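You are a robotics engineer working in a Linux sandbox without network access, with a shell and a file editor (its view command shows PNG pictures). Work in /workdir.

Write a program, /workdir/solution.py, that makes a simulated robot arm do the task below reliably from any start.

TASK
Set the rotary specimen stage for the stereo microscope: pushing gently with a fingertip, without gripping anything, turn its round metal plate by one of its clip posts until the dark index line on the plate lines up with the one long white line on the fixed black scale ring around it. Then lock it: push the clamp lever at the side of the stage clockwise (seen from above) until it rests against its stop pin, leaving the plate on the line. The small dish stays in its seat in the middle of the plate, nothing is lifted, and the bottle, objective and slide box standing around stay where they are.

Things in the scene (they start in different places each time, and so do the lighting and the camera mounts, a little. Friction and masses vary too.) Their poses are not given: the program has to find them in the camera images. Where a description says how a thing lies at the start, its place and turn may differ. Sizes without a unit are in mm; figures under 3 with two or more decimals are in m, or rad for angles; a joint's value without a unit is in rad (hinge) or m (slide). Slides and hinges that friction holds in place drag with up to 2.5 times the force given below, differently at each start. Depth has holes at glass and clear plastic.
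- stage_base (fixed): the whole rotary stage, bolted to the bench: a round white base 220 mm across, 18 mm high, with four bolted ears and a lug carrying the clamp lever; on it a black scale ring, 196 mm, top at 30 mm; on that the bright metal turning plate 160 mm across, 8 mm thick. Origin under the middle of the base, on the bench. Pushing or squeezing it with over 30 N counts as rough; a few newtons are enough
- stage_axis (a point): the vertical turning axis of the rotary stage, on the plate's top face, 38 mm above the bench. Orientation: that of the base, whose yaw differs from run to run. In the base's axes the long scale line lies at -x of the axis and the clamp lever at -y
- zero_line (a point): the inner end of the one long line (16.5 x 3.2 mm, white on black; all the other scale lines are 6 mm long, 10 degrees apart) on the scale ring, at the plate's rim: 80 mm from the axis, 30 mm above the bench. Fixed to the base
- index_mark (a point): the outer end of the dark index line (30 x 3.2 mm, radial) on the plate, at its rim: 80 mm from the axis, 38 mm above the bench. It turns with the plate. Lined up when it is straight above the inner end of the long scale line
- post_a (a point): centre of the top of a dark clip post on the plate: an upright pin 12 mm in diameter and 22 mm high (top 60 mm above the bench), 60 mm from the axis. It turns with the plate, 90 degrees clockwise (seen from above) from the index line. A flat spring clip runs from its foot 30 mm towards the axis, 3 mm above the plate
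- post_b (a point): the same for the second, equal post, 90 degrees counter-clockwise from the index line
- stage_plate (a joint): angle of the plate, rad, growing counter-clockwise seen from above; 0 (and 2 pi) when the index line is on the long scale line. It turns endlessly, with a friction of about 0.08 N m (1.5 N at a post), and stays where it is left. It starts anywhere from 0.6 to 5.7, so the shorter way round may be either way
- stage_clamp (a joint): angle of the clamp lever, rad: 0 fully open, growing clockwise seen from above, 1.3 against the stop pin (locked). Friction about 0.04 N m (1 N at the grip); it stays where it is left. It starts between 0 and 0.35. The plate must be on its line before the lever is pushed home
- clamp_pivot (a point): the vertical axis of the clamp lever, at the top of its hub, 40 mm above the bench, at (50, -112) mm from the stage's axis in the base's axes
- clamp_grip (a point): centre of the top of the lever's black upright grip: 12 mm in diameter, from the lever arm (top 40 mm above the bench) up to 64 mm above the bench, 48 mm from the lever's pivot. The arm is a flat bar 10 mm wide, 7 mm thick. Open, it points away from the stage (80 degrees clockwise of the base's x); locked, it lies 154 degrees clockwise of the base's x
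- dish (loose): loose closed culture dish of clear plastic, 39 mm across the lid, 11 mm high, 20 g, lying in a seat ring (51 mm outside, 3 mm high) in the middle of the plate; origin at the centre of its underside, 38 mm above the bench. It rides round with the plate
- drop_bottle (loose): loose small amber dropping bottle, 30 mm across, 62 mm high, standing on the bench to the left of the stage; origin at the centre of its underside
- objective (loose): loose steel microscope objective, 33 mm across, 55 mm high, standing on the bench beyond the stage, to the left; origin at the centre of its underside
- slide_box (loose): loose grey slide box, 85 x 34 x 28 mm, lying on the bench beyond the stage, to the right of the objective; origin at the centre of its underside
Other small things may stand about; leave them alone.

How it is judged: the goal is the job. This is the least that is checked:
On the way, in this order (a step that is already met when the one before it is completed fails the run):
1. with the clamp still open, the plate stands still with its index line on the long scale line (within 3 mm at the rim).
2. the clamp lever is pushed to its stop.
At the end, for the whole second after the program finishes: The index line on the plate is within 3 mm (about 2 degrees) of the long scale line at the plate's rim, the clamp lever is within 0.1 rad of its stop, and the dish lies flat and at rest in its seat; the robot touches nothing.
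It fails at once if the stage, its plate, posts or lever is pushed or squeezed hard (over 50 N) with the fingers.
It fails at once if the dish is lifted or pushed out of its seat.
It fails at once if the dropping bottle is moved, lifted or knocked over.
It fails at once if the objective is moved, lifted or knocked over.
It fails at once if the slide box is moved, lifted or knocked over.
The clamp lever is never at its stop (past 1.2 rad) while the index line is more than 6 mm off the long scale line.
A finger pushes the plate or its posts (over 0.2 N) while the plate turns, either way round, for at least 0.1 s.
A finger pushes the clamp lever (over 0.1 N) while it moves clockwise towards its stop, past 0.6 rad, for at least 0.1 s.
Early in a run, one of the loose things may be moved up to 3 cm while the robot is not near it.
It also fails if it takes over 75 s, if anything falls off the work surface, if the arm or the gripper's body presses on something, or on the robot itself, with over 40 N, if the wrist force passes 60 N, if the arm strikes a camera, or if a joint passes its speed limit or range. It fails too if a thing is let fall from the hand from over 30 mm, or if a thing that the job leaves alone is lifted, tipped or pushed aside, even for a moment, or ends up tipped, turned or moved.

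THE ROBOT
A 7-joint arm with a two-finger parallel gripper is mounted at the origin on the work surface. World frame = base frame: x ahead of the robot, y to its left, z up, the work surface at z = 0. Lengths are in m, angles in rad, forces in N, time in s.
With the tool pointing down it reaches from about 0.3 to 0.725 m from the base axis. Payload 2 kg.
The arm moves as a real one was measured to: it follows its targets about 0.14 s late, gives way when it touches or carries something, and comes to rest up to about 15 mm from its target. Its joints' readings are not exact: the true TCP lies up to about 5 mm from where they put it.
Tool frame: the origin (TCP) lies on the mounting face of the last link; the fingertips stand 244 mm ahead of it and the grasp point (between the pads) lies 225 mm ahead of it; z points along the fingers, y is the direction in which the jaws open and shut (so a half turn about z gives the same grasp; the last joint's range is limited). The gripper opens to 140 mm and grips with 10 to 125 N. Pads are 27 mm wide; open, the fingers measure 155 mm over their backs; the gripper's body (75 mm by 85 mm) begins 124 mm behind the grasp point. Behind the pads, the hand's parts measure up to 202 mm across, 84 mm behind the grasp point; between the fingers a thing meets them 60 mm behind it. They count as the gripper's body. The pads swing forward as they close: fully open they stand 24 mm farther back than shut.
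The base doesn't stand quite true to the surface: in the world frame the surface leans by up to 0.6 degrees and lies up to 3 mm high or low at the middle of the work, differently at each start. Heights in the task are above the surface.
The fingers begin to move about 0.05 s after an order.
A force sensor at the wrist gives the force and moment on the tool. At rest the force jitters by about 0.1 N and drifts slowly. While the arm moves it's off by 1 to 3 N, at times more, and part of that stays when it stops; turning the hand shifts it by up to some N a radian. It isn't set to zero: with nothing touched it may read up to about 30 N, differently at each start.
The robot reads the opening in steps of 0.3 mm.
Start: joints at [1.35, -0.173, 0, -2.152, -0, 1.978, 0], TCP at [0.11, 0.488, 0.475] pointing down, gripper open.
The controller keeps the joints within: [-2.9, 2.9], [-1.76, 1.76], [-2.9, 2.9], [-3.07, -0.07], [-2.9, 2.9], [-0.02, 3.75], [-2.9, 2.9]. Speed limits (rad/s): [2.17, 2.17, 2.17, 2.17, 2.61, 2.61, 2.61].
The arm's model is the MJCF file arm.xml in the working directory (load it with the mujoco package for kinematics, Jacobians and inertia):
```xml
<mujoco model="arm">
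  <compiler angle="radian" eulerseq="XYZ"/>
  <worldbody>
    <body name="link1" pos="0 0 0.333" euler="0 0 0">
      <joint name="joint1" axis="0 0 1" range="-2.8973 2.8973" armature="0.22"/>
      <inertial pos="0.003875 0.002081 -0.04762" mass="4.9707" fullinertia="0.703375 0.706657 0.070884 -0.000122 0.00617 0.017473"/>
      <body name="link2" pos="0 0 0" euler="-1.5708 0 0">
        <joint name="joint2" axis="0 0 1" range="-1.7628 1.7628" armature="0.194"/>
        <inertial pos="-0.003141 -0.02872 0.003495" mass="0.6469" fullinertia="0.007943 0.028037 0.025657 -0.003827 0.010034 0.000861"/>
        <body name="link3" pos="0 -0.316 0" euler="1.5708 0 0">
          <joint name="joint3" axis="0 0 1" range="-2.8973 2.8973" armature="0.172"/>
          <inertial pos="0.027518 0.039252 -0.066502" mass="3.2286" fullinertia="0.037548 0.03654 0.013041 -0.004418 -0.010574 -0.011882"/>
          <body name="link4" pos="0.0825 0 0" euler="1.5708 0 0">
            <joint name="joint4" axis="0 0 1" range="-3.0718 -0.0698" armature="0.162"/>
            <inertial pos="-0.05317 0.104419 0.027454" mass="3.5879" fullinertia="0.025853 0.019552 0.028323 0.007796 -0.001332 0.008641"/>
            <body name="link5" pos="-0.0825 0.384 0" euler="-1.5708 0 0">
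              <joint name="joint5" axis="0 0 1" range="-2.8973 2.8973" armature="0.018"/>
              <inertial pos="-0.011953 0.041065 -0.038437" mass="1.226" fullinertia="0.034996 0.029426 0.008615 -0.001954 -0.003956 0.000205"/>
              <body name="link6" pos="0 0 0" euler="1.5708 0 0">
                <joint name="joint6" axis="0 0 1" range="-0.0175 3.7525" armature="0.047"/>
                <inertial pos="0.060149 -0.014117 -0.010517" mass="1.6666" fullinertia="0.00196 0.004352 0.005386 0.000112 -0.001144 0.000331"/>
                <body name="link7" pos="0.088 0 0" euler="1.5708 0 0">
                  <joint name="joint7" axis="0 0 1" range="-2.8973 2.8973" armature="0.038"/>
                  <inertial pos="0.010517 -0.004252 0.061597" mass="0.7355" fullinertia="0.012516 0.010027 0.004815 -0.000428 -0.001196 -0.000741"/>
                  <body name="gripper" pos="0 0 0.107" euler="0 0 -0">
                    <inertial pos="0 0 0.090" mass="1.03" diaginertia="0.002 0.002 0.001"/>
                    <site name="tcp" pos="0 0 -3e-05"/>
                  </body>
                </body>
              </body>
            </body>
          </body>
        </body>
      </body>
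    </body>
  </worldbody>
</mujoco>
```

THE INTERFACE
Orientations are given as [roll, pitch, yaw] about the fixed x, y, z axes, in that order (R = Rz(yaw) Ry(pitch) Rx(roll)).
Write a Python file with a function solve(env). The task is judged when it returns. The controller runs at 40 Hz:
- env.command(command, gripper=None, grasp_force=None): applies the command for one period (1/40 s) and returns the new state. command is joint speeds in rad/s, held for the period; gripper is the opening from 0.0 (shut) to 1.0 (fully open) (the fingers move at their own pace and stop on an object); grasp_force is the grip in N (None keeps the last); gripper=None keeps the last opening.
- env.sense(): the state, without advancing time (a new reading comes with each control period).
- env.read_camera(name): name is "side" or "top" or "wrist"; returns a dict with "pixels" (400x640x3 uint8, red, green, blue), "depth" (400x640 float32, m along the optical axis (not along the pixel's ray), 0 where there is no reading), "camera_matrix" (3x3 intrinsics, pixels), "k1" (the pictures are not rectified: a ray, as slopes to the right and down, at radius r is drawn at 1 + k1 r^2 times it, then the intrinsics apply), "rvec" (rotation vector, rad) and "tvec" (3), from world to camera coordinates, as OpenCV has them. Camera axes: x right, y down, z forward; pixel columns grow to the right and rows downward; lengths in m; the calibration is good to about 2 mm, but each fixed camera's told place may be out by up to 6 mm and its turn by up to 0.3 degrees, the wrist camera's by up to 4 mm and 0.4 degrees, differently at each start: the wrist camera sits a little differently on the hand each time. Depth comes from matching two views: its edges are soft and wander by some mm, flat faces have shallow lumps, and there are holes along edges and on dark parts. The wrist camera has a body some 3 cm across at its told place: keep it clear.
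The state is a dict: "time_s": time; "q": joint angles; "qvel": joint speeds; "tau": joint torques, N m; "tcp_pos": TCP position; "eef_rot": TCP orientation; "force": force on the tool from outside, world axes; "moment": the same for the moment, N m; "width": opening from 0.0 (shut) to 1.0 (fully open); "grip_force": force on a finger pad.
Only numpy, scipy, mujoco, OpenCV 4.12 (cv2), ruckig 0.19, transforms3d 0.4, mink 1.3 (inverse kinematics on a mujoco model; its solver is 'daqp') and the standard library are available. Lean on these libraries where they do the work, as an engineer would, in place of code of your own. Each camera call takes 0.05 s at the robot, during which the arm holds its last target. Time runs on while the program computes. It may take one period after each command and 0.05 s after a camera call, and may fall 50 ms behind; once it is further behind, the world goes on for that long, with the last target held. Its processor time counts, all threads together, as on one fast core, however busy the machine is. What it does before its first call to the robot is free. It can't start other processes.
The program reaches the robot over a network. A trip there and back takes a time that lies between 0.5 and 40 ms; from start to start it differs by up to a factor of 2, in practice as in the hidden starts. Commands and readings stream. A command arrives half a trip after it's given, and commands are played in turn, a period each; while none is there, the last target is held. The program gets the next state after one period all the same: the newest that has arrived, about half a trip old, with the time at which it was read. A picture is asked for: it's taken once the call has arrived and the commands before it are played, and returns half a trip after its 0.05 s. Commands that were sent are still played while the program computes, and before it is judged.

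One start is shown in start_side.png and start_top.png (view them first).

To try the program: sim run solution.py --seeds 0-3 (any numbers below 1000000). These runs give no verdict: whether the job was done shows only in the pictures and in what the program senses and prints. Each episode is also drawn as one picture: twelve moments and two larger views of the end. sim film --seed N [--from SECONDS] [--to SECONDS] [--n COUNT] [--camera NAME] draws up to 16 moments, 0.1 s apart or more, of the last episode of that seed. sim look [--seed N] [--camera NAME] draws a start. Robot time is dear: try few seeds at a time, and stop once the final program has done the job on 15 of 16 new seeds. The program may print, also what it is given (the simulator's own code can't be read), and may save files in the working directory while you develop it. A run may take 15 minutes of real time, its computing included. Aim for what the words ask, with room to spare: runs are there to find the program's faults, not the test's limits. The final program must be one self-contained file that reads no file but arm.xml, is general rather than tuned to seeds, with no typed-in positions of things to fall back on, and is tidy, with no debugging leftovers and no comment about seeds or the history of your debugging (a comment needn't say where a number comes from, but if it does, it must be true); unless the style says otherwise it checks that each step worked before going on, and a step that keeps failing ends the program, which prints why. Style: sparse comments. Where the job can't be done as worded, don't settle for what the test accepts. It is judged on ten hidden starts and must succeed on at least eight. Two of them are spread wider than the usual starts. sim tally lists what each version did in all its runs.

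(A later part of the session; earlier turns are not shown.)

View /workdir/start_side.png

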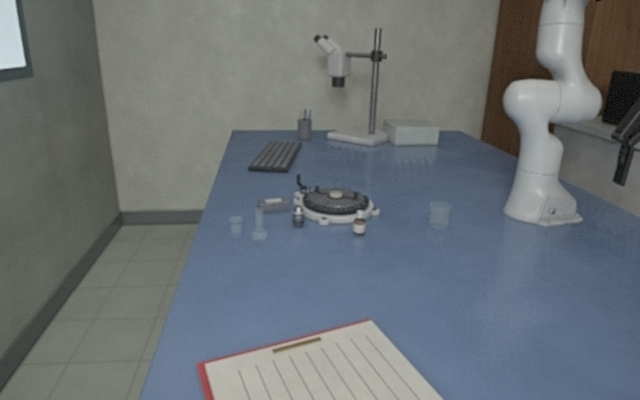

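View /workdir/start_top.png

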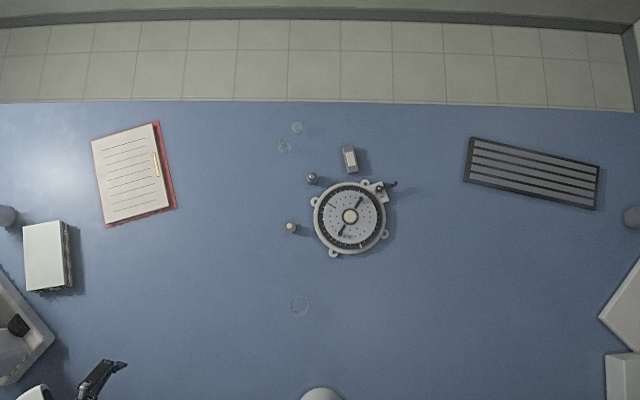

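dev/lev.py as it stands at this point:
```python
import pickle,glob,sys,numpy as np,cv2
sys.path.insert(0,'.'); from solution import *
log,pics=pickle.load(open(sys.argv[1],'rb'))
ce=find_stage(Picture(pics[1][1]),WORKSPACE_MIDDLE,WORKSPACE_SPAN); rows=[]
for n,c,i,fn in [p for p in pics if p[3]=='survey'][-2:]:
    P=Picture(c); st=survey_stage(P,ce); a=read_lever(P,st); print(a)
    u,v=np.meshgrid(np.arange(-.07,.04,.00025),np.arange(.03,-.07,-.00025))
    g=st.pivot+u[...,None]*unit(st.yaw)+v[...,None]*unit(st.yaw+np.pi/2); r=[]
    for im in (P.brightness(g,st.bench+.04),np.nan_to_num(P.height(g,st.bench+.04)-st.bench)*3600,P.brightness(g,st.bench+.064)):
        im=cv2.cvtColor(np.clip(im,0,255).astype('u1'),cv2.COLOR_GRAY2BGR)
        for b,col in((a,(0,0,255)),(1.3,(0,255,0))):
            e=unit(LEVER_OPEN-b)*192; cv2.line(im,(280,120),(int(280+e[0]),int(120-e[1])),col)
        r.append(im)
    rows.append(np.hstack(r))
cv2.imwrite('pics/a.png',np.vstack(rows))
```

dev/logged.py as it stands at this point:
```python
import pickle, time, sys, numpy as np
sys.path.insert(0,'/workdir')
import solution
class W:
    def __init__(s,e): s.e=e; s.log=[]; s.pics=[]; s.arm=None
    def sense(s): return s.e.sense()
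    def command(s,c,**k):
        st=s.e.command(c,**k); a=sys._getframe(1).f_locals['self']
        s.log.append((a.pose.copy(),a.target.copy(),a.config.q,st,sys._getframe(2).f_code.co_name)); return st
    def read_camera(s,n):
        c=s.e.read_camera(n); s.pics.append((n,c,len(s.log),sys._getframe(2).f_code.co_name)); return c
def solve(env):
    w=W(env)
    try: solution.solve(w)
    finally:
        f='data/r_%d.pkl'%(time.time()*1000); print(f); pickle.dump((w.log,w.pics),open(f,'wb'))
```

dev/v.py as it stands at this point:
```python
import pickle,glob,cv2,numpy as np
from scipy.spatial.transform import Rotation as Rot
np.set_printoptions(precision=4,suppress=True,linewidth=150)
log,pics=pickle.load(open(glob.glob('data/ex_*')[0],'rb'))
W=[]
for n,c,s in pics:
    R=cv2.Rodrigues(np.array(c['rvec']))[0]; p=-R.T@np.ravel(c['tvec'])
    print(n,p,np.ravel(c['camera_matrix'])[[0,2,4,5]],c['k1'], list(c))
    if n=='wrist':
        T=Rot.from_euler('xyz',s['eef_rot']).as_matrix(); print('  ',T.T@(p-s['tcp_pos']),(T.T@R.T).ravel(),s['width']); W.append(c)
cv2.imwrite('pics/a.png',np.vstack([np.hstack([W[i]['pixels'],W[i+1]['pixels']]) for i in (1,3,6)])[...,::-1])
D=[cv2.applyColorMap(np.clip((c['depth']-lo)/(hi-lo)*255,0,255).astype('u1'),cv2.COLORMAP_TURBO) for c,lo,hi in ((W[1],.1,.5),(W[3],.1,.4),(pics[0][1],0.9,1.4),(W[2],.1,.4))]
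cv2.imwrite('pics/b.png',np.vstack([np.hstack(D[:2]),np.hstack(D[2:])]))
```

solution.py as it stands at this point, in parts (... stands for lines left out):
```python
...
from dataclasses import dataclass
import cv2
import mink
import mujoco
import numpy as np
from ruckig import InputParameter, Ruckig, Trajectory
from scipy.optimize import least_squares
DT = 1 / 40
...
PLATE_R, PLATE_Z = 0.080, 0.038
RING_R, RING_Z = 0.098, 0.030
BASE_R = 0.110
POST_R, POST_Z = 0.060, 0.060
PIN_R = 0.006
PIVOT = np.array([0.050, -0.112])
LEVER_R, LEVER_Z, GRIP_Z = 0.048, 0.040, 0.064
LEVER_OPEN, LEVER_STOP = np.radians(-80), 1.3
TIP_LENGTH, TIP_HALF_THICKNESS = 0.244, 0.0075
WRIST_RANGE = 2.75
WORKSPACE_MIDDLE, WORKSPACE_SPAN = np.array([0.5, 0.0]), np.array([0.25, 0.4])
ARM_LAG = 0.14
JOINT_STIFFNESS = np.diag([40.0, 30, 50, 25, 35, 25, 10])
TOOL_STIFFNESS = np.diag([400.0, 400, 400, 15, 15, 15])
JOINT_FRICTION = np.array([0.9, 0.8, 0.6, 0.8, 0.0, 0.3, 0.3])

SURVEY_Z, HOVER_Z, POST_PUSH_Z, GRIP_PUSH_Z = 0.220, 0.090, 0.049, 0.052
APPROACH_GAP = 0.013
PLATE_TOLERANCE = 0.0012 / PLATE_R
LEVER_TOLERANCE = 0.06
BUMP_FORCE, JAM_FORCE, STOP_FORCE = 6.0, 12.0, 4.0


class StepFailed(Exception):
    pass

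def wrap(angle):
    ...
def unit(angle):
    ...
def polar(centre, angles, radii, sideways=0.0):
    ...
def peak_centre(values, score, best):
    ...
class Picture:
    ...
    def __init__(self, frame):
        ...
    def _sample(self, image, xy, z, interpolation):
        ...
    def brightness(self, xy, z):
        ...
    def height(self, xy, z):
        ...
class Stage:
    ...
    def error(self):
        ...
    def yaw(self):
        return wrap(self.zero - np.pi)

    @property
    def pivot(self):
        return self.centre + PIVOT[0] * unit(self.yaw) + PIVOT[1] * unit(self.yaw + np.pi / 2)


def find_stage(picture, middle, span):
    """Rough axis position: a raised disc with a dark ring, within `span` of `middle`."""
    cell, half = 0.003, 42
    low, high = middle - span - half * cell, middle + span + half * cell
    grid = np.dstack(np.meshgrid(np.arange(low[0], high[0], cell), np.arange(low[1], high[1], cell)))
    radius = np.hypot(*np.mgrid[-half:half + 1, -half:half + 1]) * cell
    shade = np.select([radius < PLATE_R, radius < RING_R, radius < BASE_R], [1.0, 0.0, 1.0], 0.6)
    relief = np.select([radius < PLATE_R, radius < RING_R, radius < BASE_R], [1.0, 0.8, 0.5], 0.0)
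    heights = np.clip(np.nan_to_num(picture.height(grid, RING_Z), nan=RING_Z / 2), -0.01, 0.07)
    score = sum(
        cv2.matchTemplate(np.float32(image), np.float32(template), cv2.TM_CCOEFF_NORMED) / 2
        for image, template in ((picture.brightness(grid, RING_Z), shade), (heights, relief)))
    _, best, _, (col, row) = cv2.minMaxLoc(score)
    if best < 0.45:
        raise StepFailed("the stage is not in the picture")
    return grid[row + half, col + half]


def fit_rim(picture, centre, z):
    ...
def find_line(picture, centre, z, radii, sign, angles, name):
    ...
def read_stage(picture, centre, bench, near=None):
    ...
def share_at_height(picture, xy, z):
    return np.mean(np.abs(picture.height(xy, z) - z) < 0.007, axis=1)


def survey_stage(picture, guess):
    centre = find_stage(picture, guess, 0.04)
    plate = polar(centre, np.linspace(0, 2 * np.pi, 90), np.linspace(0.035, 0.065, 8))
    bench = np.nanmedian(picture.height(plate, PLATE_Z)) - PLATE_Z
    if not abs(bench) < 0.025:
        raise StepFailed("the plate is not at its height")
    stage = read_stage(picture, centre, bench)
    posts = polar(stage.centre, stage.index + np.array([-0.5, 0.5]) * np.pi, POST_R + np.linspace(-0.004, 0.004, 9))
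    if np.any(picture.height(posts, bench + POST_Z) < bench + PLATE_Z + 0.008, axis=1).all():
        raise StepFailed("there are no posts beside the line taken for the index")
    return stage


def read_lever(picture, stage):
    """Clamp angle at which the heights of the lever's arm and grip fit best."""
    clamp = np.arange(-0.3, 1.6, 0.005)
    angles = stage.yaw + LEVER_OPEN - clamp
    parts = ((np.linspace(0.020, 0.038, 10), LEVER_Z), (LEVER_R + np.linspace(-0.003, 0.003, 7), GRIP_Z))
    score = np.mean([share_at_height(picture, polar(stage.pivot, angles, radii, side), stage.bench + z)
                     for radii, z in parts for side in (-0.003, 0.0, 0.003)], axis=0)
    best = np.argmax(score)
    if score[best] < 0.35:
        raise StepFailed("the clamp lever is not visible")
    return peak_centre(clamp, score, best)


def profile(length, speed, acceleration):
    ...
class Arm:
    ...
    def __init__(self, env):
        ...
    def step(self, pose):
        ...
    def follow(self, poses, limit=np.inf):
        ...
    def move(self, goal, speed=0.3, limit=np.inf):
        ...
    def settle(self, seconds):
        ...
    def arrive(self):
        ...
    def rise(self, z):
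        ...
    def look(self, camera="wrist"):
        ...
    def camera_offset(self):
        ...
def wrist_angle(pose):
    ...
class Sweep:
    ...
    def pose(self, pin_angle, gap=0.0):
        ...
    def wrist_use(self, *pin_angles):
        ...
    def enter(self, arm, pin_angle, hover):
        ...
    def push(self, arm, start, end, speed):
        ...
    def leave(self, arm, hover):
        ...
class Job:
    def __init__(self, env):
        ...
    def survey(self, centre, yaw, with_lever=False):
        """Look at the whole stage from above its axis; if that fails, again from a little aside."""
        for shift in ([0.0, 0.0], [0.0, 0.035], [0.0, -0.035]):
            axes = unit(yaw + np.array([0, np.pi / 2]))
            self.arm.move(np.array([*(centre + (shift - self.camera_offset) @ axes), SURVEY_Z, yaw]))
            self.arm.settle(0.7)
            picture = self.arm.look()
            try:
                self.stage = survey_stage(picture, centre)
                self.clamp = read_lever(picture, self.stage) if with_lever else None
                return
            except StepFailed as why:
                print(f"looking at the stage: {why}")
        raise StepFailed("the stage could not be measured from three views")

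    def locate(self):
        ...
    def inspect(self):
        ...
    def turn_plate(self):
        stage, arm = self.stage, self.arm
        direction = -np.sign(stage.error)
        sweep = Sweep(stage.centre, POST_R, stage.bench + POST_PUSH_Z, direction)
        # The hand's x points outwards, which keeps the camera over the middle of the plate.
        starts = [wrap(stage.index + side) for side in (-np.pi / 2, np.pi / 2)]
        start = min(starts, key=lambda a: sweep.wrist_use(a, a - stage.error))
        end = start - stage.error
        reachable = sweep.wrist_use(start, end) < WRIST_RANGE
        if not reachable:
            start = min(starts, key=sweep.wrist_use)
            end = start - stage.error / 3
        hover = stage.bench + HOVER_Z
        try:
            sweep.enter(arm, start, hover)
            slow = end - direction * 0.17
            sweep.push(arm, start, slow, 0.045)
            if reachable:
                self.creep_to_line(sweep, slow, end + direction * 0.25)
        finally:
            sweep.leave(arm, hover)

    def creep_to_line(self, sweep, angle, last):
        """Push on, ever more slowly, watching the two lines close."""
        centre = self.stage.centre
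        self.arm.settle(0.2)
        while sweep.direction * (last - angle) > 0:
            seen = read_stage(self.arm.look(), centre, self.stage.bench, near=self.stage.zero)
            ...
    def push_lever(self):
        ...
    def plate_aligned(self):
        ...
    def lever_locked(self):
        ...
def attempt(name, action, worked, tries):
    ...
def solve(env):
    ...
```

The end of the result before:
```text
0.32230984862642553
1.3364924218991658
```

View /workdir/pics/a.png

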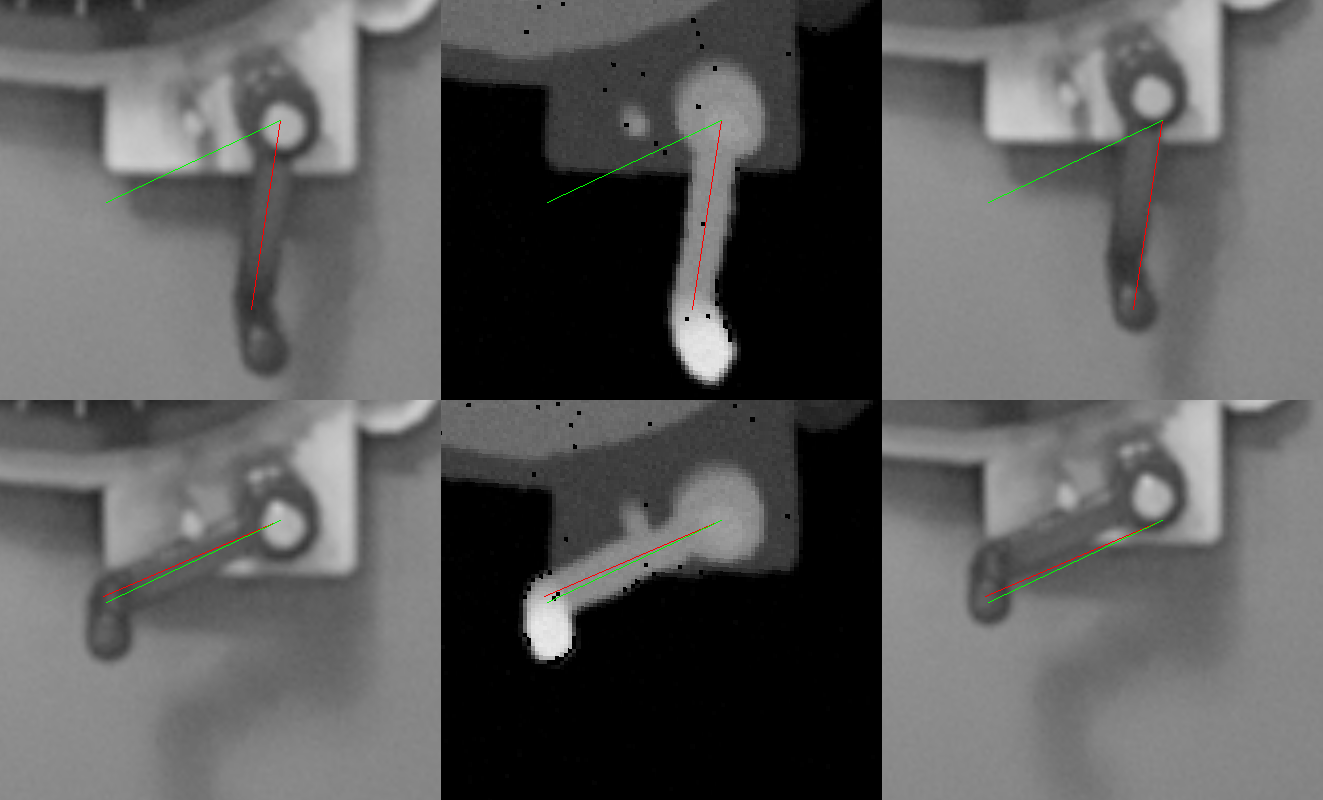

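```bash
cd /workdir; sed -i 's/np.linspace(0.020, 0.038, 10)/np.linspace(0.027, 0.039, 8)/; s/- z) < 0.007/- z) < 0.005/; s/LEVER_TOLERANCE = 0.06/LEVER_TOLERANCE = 0.05/' solution.py; python dev/lev.py $(ls data/r_*|tail -1); sim run dev/logged.py --seeds 1-4
cat > dev/margin.py <<'E'
import pickle,glob,sys,numpy as np,cv2
sys.path.insert(0,'.'); import solution as S; from solution import *
from scipy.spatial.transform import Rotation as Rot
np.set_printoptions(precision=2,suppress=True,linewidth=170)
rec=[]
def tr(fr,ev,arg):
    n=fr.f_code.co_name
    if n not in('find_line','fit_rim','find_stage','read_lever'): return
    def loc(fr,ev,arg):
        L=fr.f_locals
        if ev=='return':
            if n=='find_line':
                o=abs(wrap(L['angles']-L['angles'][L['best']]))>.06; rec.append((L['name'][:5],L['contrast'].max())); rec.append((L['name'][:5]+'2nd',-L['contrast'][o].max()))
            if n=='fit_rim': rec.append(('rim',np.mean(abs(L['fit'].fun)<1.2))); rec.append(('dR',-abs(L['fit'].x[2]*1e3-80)))
            if n=='find_stage': rec.append(('ncc',L['best']))
            if n=='read_lever': rec.append(('lev',L['score'].max()))
        return loc
    return loc
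tiles=[]
for f in sys.argv[1:]:
    log,pics=pickle.load(open(f,'rb')); rec.clear(); sys.settrace(tr); sv=[]; cr=[]
    for n,c,i,fn in pics:
        P=Picture(c)
        try:
            if n=='top': ce=c0=find_stage(P,WORKSPACE_MIDDLE,WORKSPACE_SPAN)
            elif fn=='survey':
                st=survey_stage(P,ce); ce=st.centre; sv.append((c['pixels'],st))
                if len(sv)>1: read_lever(P,st)
            elif fn=='creep_to_line': last=c['pixels']; r=read_stage(P,st.centre,st.bench,st.zero); cr.append(r.error*80)
        except StepFailed as e: print('  !',fn,e)
    sys.settrace(None)
    print(f,'centre',ce,'topdiff',(c0-ce)*1e3,'yaw %.2f err0 %.2f bench %.1f'%(st.yaw,sv[0][1].error,st.bench*1e3),'creep %.1f..%.1f n=%d'%(cr[0],cr[-1],len(cr)),'shift',(r.centre-sv[0][1].centre)*1e3)
    print('   ',{k:round(float(abs(min(v for a,v in rec if a==k))),2) for k in dict(rec)})
    tip=np.array([s['tcp_pos']+Rot.from_euler('xyz',s['eef_rot']).as_matrix()[:,2]*.244 for _,_,_,s,_ in log]); pz=np.array([l[0][2] for l in log]); F=np.array([l[3]['force'] for l in log]); q=np.array([l[3]['q'] for l in log])
    low=pz<st.bench+.054; z=(tip[low,2]-st.bench)*1e3
    ups=[i for i in range(1,len(pz)-40) if low[i-1] and not low[i]]
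    print('    zmin %.1f'%z.min(),'F at rise',[np.round(np.linalg.norm(F[i-8:i].mean(0)-F[i+25:i+35].mean(0)),1).item() for i in ups],'q7',q[:,6].min().round(2),q[:,6].max().round(2),'q4max',q[:,3].max().round(2))
    tiles.append(np.hstack([sv[0][0][:260,130:470],last[:260,130:520],sv[-1][0][:260,130:470]]))
cv2.imwrite('pics/a.png',np.vstack(tiles)[...,::-1])
E
python dev/margin.py $(ls data/r_*|tail -4)
```

View /workdir/pics/a.png

```text
0.3260026990553313
1.3260979325353661
seed 1: ran (35.17 s)
  peaks (forces smoothed over 0.04 s; joint_speed as a share of its limit): {'wrist_N': 6.33, 'joint_speed': 0.45}
  printed:
    index line +0.2 mm off, lever at 0.16 rad
    index line +0.0 mm off, lever at 1.35 rad
    done: the plate is on the line and locked
    data/r_1799213850490.pkl
seed 2: ran (34.42 s)
  peaks (forces smoothed over 0.04 s; joint_speed as a share of its limit): {'wrist_N': 5.77, 'joint_speed': 0.59}
  printed:
    index line +0.6 mm off, lever at 0.26 rad
    index line +0.6 mm off, lever at 1.35 rad
    done: the plate is on the line and locked
    data/r_1799213852177.pkl
seed 3: ran (32.05 s, 0.11 s of it while the program computed)
  peaks (forces smoothed over 0.04 s; joint_speed as a share of its limit): {'wrist_N': 5.55, 'joint_speed': 0.58}
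  printed:
    index line -0.0 mm off, lever at 0.17 rad
    index line -0.3 mm off, lever at 1.34 rad
    done: the plate is on the line and locked
    data/r_1799213848530.pkl
seed 4: ran (33.99 s)
  peaks (forces smoothed over 0.04 s; joint_speed as a share of its limit): {'wrist_N': 4.7, 'joint_speed': 0.59}
  printed:
    index line -0.1 mm off, lever at 0.11 rad
    index line -0.3 mm off, lever at 1.33 rad
    done: the plate is on the line and locked
    data/r_1799213850117.pkl
seed 1 drawn, picture: /workdir/pics/film_6_1.png
seed 2 drawn, picture: /workdir/pics/film_6_2.png
seed 3 drawn, picture: /workdir/pics/film_6_3.png
seed 4 drawn, picture: /workdir/pics/film_6_4.png
4 run
data/r_1799213848530.pkl centre [ 0.57 -0.04] topdiff [ 5.18 -4.12] yaw 0.11 err0 1.08 bench -2.3 creep 13.3..0.2 n=19 shift [0.06 0.34]
    {'ncc': 0.69, 'rim': 0.88, 'dR': 0.49, 'long ': 0.85, 'long 2nd': 0.03, 'index': 0.57, 'index2nd': 0.01, 'lev': 0.95}
    zmin 47.7 F at rise [0.3, 0.5] q7 -1.98 1.3 q4max -1.54
data/r_1799213850117.pkl centre [0.52 0.  ] topdiff [4.12 3.44] yaw -0.51 err0 -2.60 bench -1.6 creep -10.7..-0.1 n=18 shift [ 1.03 -2.91]
    {'ncc': 0.62, 'rim': 0.82, 'dR': 0.26, 'long ': 0.8, 'long 2nd': 0.02, 'index': 0.46, 'index2nd': 0.05, 'lev': 0.98}
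    zmin 47.4 F at rise [0.7, 0.3] q7 -1.45 1.43 q4max -1.82
data/r_1799213850490.pkl centre [0.51 0.02] topdiff [-4.87 10.14] yaw 0.47 err0 2.18 bench -1.1 creep 14.8..0.2 n=19 shift [-3.28 -0.48]
    {'ncc': 0.57, 'rim': 0.86, 'dR': 0.16, 'long ': 0.69, 'long 2nd': 0.03, 'index': 0.45, 'index2nd': 0.01, 'lev': 0.93}
    zmin 48.4 F at rise [0.6, 0.6] q7 -0.94 2.18 q4max -1.75
data/r_1799213852177.pkl centre [ 0.55 -0.13] topdiff [ 4.55 -0.48] yaw -0.97 err0 -2.64 bench -2.9 creep -12.9..-0.2 n=18 shift [-1.   -1.38]
    {'ncc': 0.56, 'rim': 0.82, 'dR': 0.39, 'long ': 0.92, 'long 2nd': 0.02, 'index': 0.53, 'index2nd': 0.06, 'lev': 0.82}
    zmin 47.8 F at rise [0.5, 0.4] q7 -1.08 1.7 q4max -1.66
```

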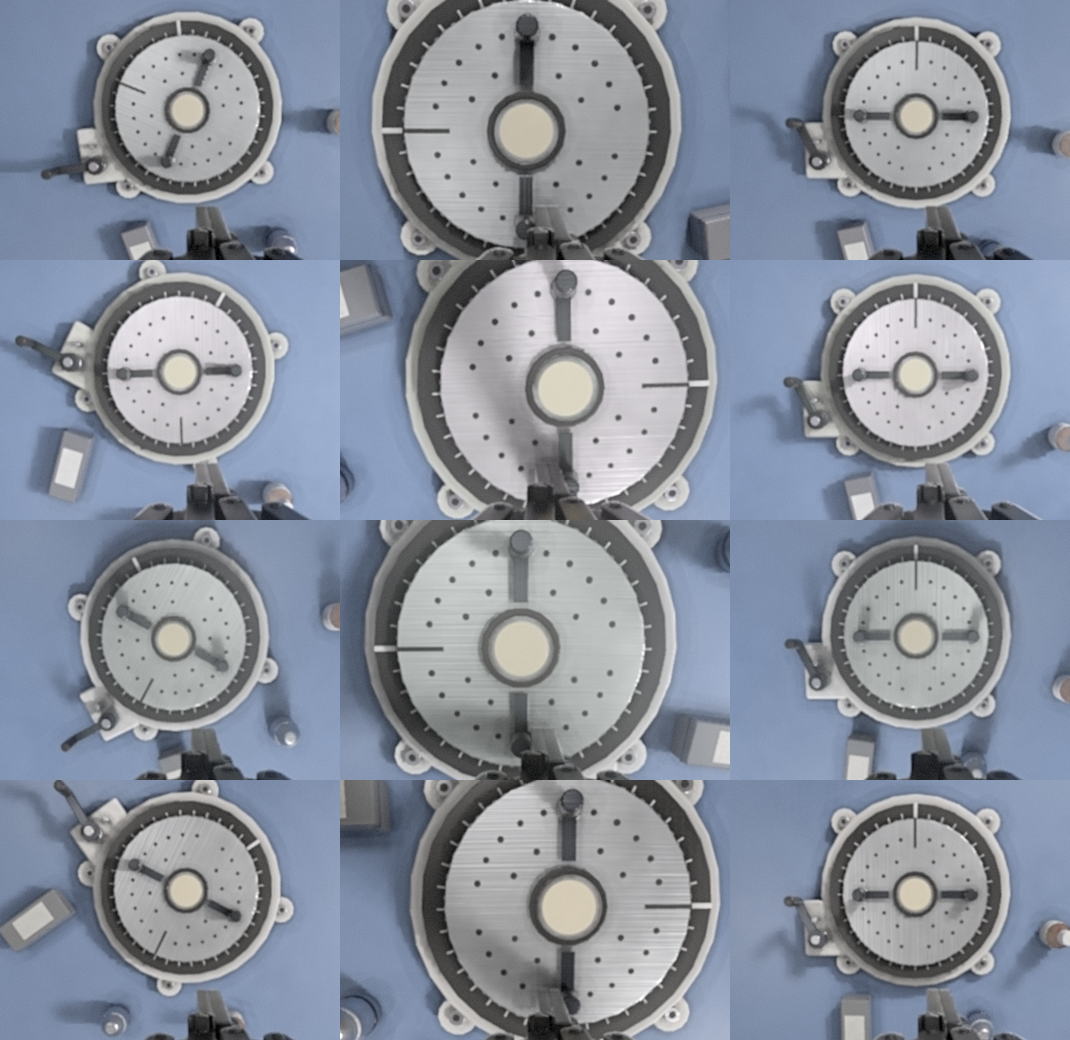

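```bash
cd /workdir; sed -i 's/LEVER_TOLERANCE = 0.05/LEVER_TOLERANCE = 0.03/; s/if best < 0.45:/if best < 0.35:/' solution.py
cat > dev/faults.py <<'E'
import sys; sys.path.insert(0,'/workdir'); sys.path.insert(0,'/workdir/dev')
import solution as S, logged, numpy as np
def solve(env):
    n={'creep':0,'lever':0,'turn':0}
    creep,lever,turn,read=S.Job.creep_to_line,S.Job.push_lever,S.Job.turn_plate,S.read_stage
    def t(self):
        n['turn']+=1; S.WRIST_RANGE=0.1 if n['turn']==1 else 2.75
        try: turn(self)
        finally: S.WRIST_RANGE=2.75
    def c(self,sweep,a,last):
        n['creep']+=1
        def biased(*x,**k):
            r=read(*x,**k); r.index-=sweep.direction*0.04; return r
        if n['creep']==1: S.read_stage=biased
        try: creep(self,sweep,a,last)
        finally: S.read_stage=read
    def l(self):
        n['lever']+=1; S.STOP_FORCE=-9 if n['lever']==1 else 4.0
        lever(self)
    S.Job.creep_to_line,S.Job.push_lever,S.Job.turn_plate=c,l,t
    logged.solve(env)
E
sim run dev/faults.py --seeds 5
cat > dev/ncc.py <<'E'
import pickle,glob,sys,numpy as np,cv2
sys.path.insert(0,'.'); import solution as S
mm=cv2.minMaxLoc
def f(s):
    r=mm(s); t=s.copy(); cv2.circle(t,r[3],12,-1,-1); print('%.2f/%.2f'%(r[1],t.max()),end=' '); return r
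cv2.minMaxLoc=f
for g in sorted(glob.glob('data/r_*')):
    log,pics=pickle.load(open(g,'rb')); c=S.find_stage(S.Picture(pics[1][1]),S.WORKSPACE_MIDDLE,S.WORKSPACE_SPAN)
    for p in pics:
        if p[3]=='survey': S.find_stage(S.Picture(p[1]),c,.04)
    print()
E
python dev/ncc.py
```

```text
seed 5: stopped at 63.38 s: the program stopped with an error, or used up its computing time (63.38 s)
  peaks (forces smoothed over 0.04 s; joint_speed as a share of its limit): {'wrist_N': 5.29, 'joint_speed': 0.58}
  printed:
    Traceback (most recent call last):
      File "/workdir/dev/faults.py", line 21, in solve
        logged.solve(env)
        ~~~~~~~~~~~~^^^^^
      File "/workdir/dev/logged.py", line 16, in solve
        f='data/r_%d.pkl'%(time.time()*1000); print(f); pickle.dump((w.log,w.pics),open(f,'wb'))
                                                        ~~~~~~~~~~~^^^^^^^^^^^^^^^^^^^^^^^^^^^^^
    OSError: [Errno 27] File too large
    index line +56.5 mm off, lever at 0.14 rad
    index line -3.4 mm off, lever at 0.14 rad
    index line +0.5 mm off, lever at 0.14 rad
    index line +0.5 mm off, lever at 1.22 rad
    index line +0.5 mm off, lever at 1.35 rad
    done: the plate is on the line and locked
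    data/r_1799213934081.pkl
seed 5 drawn, picture: /workdir/pics/film_7_5.png
1 run
0.83/0.36 0.68/0.36 0.69/0.36 0.69/0.37 
0.80/0.36 0.69/0.34 0.69/0.33 0.69/0.33 
0.82/0.39 0.69/0.37 0.63/0.37 0.62/0.37 
0.80/0.40 0.70/0.36 0.57/0.35 0.57/0.34 
0.79/0.35 0.69/0.36 0.57/0.31 0.56/0.31 
Traceback (most recent call last):
  File "/workdir/dev/ncc.py", line 8, in <module>
    log,pics=pickle.load(open(g,'rb')); c=S.find_stage(S.Picture(pics[1][1]),S.WORKSPACE_MIDDLE,S.WORKSPACE_SPAN)
             ~~~~~~~~~~~^^^^^^^^^^^^^^
_pickle.UnpicklingError: pickle data was truncated
```

```bash
cd /workdir; rm $(ls data/r_*|tail -1); sim run solution.py --seeds 100-107
```

```bash
cd /workdir; sed -n '255,420p' solution.py
```

```text
seed 100: ran (31.24 s)
  peaks (forces smoothed over 0.04 s; joint_speed as a share of its limit): {'wrist_N': 6.03, 'joint_speed': 0.58}
  printed:
    index line -0.2 mm off, lever at 0.20 rad
    index line -0.5 mm off, lever at 1.34 rad
    done: the plate is on the line and locked
seed 101: ran (34.7 s)
  peaks (forces smoothed over 0.04 s; joint_speed as a share of its limit): {'wrist_N': 6.26, 'joint_speed': 0.45}
  printed:
    index line +0.1 mm off, lever at 0.34 rad
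    index line +0.2 mm off, lever at 1.35 rad
    done: the plate is on the line and locked
seed 102: ran (32.37 s)
  peaks (forces smoothed over 0.04 s; joint_speed as a share of its limit): {'wrist_N': 5.17, 'joint_speed': 0.59}
  printed:
    index line -0.2 mm off, lever at 0.16 rad
    index line -0.1 mm off, lever at 1.33 rad
    done: the plate is on the line and locked
seed 103: ran (33.72 s)
  peaks (forces smoothed over 0.04 s; joint_speed as a share of its limit): {'wrist_N': 7.34, 'joint_speed': 0.48}
  printed:
    index line -0.2 mm off, lever at 0.04 rad
    index line -0.5 mm off, lever at 1.35 rad
    done: the plate is on the line and locked
seed 104: ran (33.79 s)
  peaks (forces smoothed over 0.04 s; joint_speed as a share of its limit): {'wrist_N': 5.97, 'joint_speed': 0.58}
  printed:
    index line +0.1 mm off, lever at 0.27 rad
    index line +0.1 mm off, lever at 1.34 rad
    done: the plate is on the line and locked
seed 105: ran (32.68 s)
  peaks (forces smoothed over 0.04 s; joint_speed as a share of its limit): {'wrist_N': 5.24, 'joint_speed': 0.59}
  printed:
    index line -0.0 mm off, lever at 0.07 rad
    index line -0.0 mm off, lever at 1.33 rad
    done: the plate is on the line and locked
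seed 106: ran (31.27 s)
  peaks (forces smoothed over 0.04 s; joint_speed as a share of its limit): {'wrist_N': 5.38, 'joint_speed': 0.59}
  printed:
    index line -0.1 mm off, lever at 0.05 rad
    index line -0.1 mm off, lever at 1.33 rad
    done: the plate is on the line and locked
seed 107: ran (35.07 s)
  peaks (forces smoothed over 0.04 s; joint_speed as a share of its limit): {'wrist_N': 5.73, 'joint_speed': 0.57}
  printed:
    index line -0.0 mm off, lever at 0.00 rad
    index line -0.1 mm off, lever at 1.34 rad
    done: the plate is on the line and locked
seed 100 drawn, picture: /workdir/pics/film_15_100.png
seed 101 drawn, picture: /workdir/pics/film_15_101.png
seed 102 drawn, picture: /workdir/pics/film_15_102.png
seed 103 drawn, picture: /workdir/pics/film_15_103.png
seed 104 drawn, picture: /workdir/pics/film_15_104.png
seed 105 drawn, picture: /workdir/pics/film_15_105.png
seed 106 drawn, picture: /workdir/pics/film_15_106.png
seed 107 drawn, picture: /workdir/pics/film_15_107.png
8 run
```

```text
        for pose in poses:
            self.step(pose)
            if np.linalg.norm(self.force - self.rest_force) > limit:
                return False
        return True

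    def move(self, goal, speed=0.3, limit=np.inf):
        start, change = self.pose, goal - self.pose
        length = max(np.linalg.norm(change[:3]), 0.23 * abs(change[3]))
        return self.follow((start + s * change for s in profile(length, speed, 0.5)), limit)

    def settle(self, seconds):
        self.follow([self.pose] * round(seconds / DT))

    def arrive(self):
        self.settle(0.4)
        for _ in range(16):
            self.settle(0.1)
            miss = np.linalg.norm(self.state["tcp_pos"] - self.pose[:3] - [0, 0, TIP_LENGTH])
            if miss < 0.002:
                return
        if miss > 0.005:
            raise StepFailed(f"the arm stopped {1000 * miss:.0f} mm from its goal")

    def rise(self, z):
        self.move(np.array([*self.pose[:2], max(z, self.pose[2]), self.pose[3]]), 0.15)

    def look(self, camera="wrist"):
        return Picture(self.env.read_camera(camera))

    def camera_offset(self):
        """Where the wrist camera stands from the TCP, in the hand's level axes."""
        offset = self.look().position[:2] - self.state["tcp_pos"][:2]
        return unit(self.pose[3] + np.array([0, np.pi / 2])) @ offset


def wrist_angle(pose):
    return np.arctan2(pose[1], pose[0]) - pose[3]


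@dataclass
class Sweep:
    """The fingertip's circle about a hinge, with the back of a pad flat against a pin."""

    centre: np.ndarray
    radius: float
    z: float
    direction: float
    turn: float = 0.0

    def pose(self, pin_angle, gap=0.0):
        behind = self.direction * (PIN_R + TIP_HALF_THICKNESS + gap)
        xy = self.centre + self.radius * unit(pin_angle) - behind * unit(pin_angle + np.pi / 2)
        return np.array([*xy, self.z, pin_angle + self.turn])

    def wrist_use(self, *pin_angles):
        return max(abs(wrist_angle(self.pose(angle))) for angle in pin_angles)

    def enter(self, arm, pin_angle, hover):
        """Come down a little behind the pin."""
        down = self.pose(pin_angle, APPROACH_GAP)
        arm.move(np.array([*down[:2], hover, down[3]]))
        arm.arrive()
        arm.rest_force = arm.force.copy()
        if not arm.move(down, 0.04, BUMP_FORCE):
            raise StepFailed("the fingertip met something on its way down")
        arm.settle(0.2)

    def push(self, arm, start, end, speed):
        """Close the gap to the pin at `start` and take it to `end`, or stop at `end` if that comes first."""
        if self.direction * (end - start) < 0:
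            start = end
        arc = (self.pose(start + s * (end - start)) for s in profile(abs(end - start) * self.radius, speed, 0.1))
        if not (arm.move(self.pose(start), 0.025, JAM_FORCE) and arm.follow(arc, JAM_FORCE)):
            raise StepFailed("the push met too much resistance")

    def leave(self, arm, hover):
        back = -self.direction * 0.014 * unit(arm.pose[3] - self.turn + np.pi / 2)
        arm.move(arm.pose + [*back, 0, 0], 0.05)
        arm.settle(0.4)
        arm.rise(hover)


class Job:
    def __init__(self, env):
        self.arm = Arm(env)
        self.camera_offset = self.arm.camera_offset()
        self.stage = self.clamp = None

    def survey(self, centre, yaw, with_lever=False):
        """Look at the whole stage from above its axis; if that fails, again from a little aside."""
        for shift in ([0.0, 0.0], [0.0, 0.035], [0.0, -0.035]):
            axes = unit(yaw + np.array([0, np.pi / 2]))
            self.arm.move(np.array([*(centre + (shift - self.camera_offset) @ axes), SURVEY_Z, yaw]))
            self.arm.settle(0.7)
            picture = self.arm.look()
            try:
                self.stage = survey_stage(picture, centre)
                self.clamp = read_lever(picture, self.stage) if with_lever else None
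                return
            except StepFailed as why:
                print(f"looking at the stage: {why}")
        raise StepFailed("the stage could not be measured from three views")

    def locate(self):
        self.survey(find_stage(self.arm.look("top"), WORKSPACE_MIDDLE, WORKSPACE_SPAN), 0.0)

    def inspect(self):
        # At the base's yaw the lever lies beside the fingers in the picture, not behind them.
        heading = np.arctan2(*self.stage.centre[::-1])
        yaw = heading + np.clip(wrap(self.stage.yaw - heading), 0.2 - WRIST_RANGE, WRIST_RANGE - 0.2)
        self.survey(self.stage.centre, yaw, with_lever=True)
        print(f"index line {1000 * PLATE_R * self.stage.error:+.1f} mm off, lever at {self.clamp:.2f} rad")

    def turn_plate(self):
        stage, arm = self.stage, self.arm
        direction = -np.sign(stage.error)
        sweep = Sweep(stage.centre, POST_R, stage.bench + POST_PUSH_Z, direction)
        # The hand's x points outwards, which keeps the camera over the middle of the plate.
        starts = [wrap(stage.index + side) for side in (-np.pi / 2, np.pi / 2)]
        start = min(starts, key=lambda a: sweep.wrist_use(a, a - stage.error))
        end = start - stage.error
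        reachable = sweep.wrist_use(start, end) < WRIST_RANGE
        if not reachable:
            start = min(starts, key=sweep.wrist_use)
            end = start - stage.error / 3
        hover = stage.bench + HOVER_Z
        try:
            sweep.enter(arm, start, hover)
            slow = end - direction * 0.17
            sweep.push(arm, start, slow, 0.045)
            if reachable:
                self.creep_to_line(sweep, slow, end + direction * 0.25)
        finally:
            sweep.leave(arm, hover)

    def creep_to_line(self, sweep, angle, last):
        """Push on, ever more slowly, watching the two lines close."""
        centre = self.stage.centre
        self.arm.settle(0.2)
        while sweep.direction * (last - angle) > 0:
            seen = read_stage(self.arm.look(), centre, self.stage.bench, near=self.stage.zero)
            centre, left = seen.centre, -sweep.direction * seen.error
            if left < 0.004:
                return
            rate = np.clip(1.6 * left, 0.025, 0.2)
            angles = angle + sweep.direction * rate * DT * np.arange(1, 5)
            if not self.arm.follow(map(sweep.pose, angles), JAM_FORCE):
                raise StepFailed("the plate is jammed")
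            angle = angles[-1]
        raise StepFailed("the plate did not follow the finger")

    def push_lever(self):
        stage, arm = self.stage, self.arm
        start = stage.yaw + LEVER_OPEN - self.clamp
        stop = stage.yaw + LEVER_OPEN - LEVER_STOP
        sweeps = [Sweep(stage.pivot, LEVER_R, stage.bench + GRIP_PUSH_Z, -1.0, k * np.pi) for k in range(-1, 3)]
        sweep = min(sweeps, key=lambda s: s.wrist_use(start, stop))
        hover = stage.bench + HOVER_Z
        try:
            sweep.enter(arm, start, hover)
            slow = stop + 0.22
            sweep.push(arm, start, slow, 0.035)
            onward = unit(stop - np.pi / 2)
            drag = arm.force[:2] @ onward
            for angle in np.arange(slow, stop - 0.3, -0.006 / LEVER_R * DT):
```

```bash
cd /workdir; sim run solution.py --seeds 108-115; sim tally; python - <<'E'
import cv2,glob,numpy as np
f=sorted(glob.glob('pics/film_*_1[01][0-9].png'),key=lambda s:s[-7:])
t=[cv2.imread(x)[675:1000,110:510] for x in f]
cv2.imwrite('pics/a.png',np.vstack([np.hstack(t[i:i+4]) for i in range(0,16,4)]))
E
```

View /workdir/pics/a.png

```text
seed 108: ran (33.02 s)
  peaks (forces smoothed over 0.04 s; joint_speed as a share of its limit): {'wrist_N': 5.3, 'joint_speed': 0.58}
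  printed:
    index line +0.1 mm off, lever at 0.03 rad
    index line +0.0 mm off, lever at 1.33 rad
    done: the plate is on the line and locked
seed 109: ran (33.32 s)
  peaks (forces smoothed over 0.04 s; joint_speed as a share of its limit): {'wrist_N': 6.69, 'joint_speed': 0.58}
  printed:
    index line +0.4 mm off, lever at 0.07 rad
    index line +0.3 mm off, lever at 1.34 rad
    done: the plate is on the line and locked
seed 110: ran (32.59 s)
  peaks (forces smoothed over 0.04 s; joint_speed as a share of its limit): {'wrist_N': 7.08, 'joint_speed': 0.6}
  printed:
    index line -0.0 mm off, lever at 0.33 rad
    index line +0.0 mm off, lever at 1.34 rad
    done: the plate is on the line and locked
seed 111: ran (33.19 s)
  peaks (forces smoothed over 0.04 s; joint_speed as a share of its limit): {'wrist_N': 5.51, 'joint_speed': 0.57}
  printed:
    index line +0.1 mm off, lever at 0.02 rad
    index line +0.1 mm off, lever at 1.33 rad
    done: the plate is on the line and locked
seed 112: ran (32.4 s)
  peaks (forces smoothed over 0.04 s; joint_speed as a share of its limit): {'wrist_N': 5.84, 'joint_speed': 0.59}
  printed:
    index line +0.1 mm off, lever at 0.18 rad
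    index line +0.1 mm off, lever at 1.34 rad
    done: the plate is on the line and locked
seed 113: ran (35.03 s)
  peaks (forces smoothed over 0.04 s; joint_speed as a share of its limit): {'wrist_N': 7.38, 'joint_speed': 0.49}
  printed:
    index line -0.0 mm off, lever at 0.37 rad
    index line -0.1 mm off, lever at 1.34 rad
    done: the plate is on the line and locked
seed 114: ran (35.92 s)
  peaks (forces smoothed over 0.04 s; joint_speed as a share of its limit): {'wrist_N': 6.62, 'joint_speed': 0.48}
  printed:
    index line +0.2 mm off, lever at 0.24 rad
    index line +0.1 mm off, lever at 1.34 rad
    done: the plate is on the line and locked
seed 115: ran (31.24 s)
  peaks (forces smoothed over 0.04 s; joint_speed as a share of its limit): {'wrist_N': 5.29, 'joint_speed': 0.57}
  printed:
    index line +0.0 mm off, lever at 0.03 rad
    index line +0.2 mm off, lever at 1.33 rad
    done: the plate is on the line and locked
seed 108 drawn, picture: /workdir/pics/film_23_108.png
seed 109 drawn, picture: /workdir/pics/film_23_109.png
seed 110 drawn, picture: /workdir/pics/film_23_110.png
seed 111 drawn, picture: /workdir/pics/film_23_111.png
seed 112 drawn, picture: /workdir/pics/film_23_112.png
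seed 113 drawn, picture: /workdir/pics/film_23_113.png
seed 114 drawn, picture: /workdir/pics/film_23_114.png
seed 115 drawn, picture: /workdir/pics/film_23_115.png
8 run
version 1, dev/explore.py: 1 runs, on seeds 0; peak wrist force 1 N, highest fall 0 mm, largest shift of a thing to be left alone 0 mm
version 2, dev/logged.py: 5 runs, on seeds 0-4; peak wrist force 6 N, highest fall 0 mm, largest shift of a thing to be left alone 0 mm
version 3, dev/faults.py: 1 runs, on seeds 5; peak wrist force 5 N, highest fall 0 mm, largest shift of a thing to be left alone 0 mm
version 4, solution.py as it stands: 16 runs, on seeds 100-115; peak wrist force 7 N, highest fall 0 mm, largest shift of a thing to be left alone 0 mm
```

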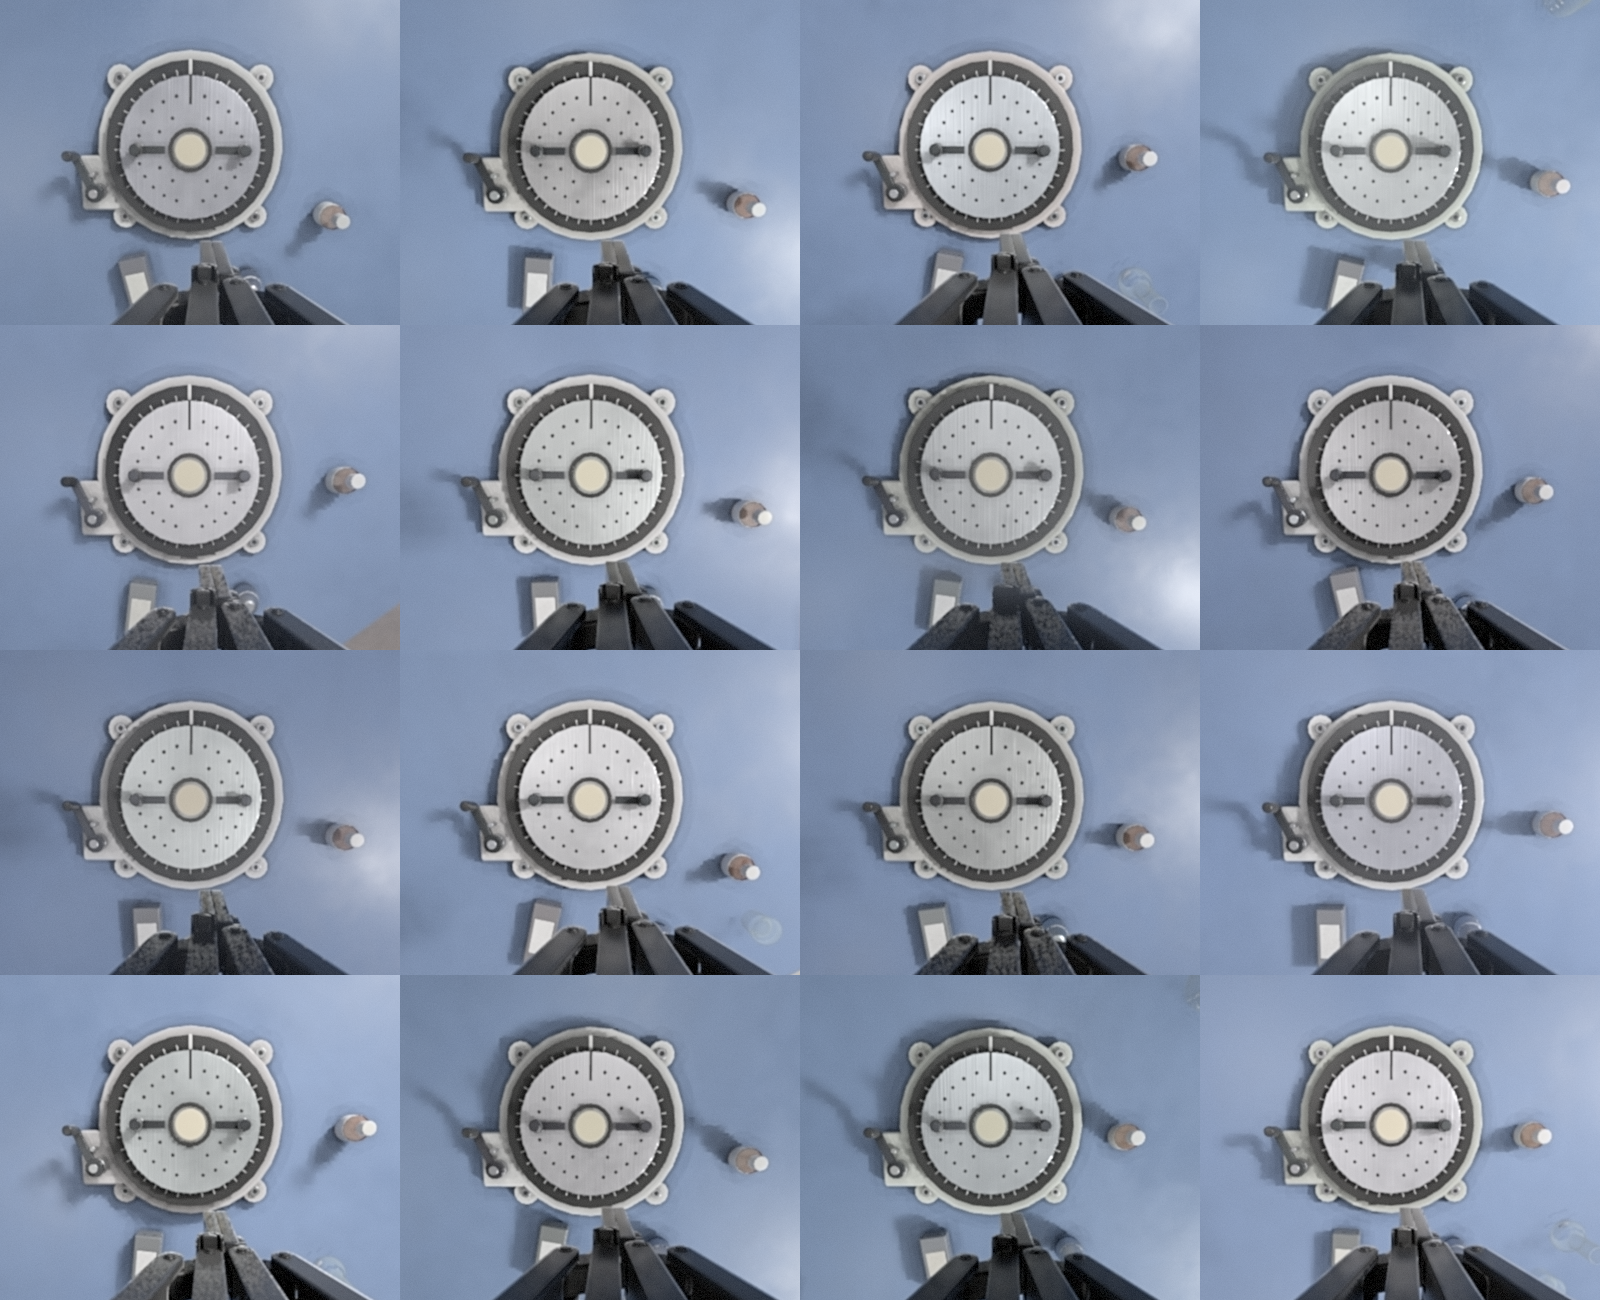

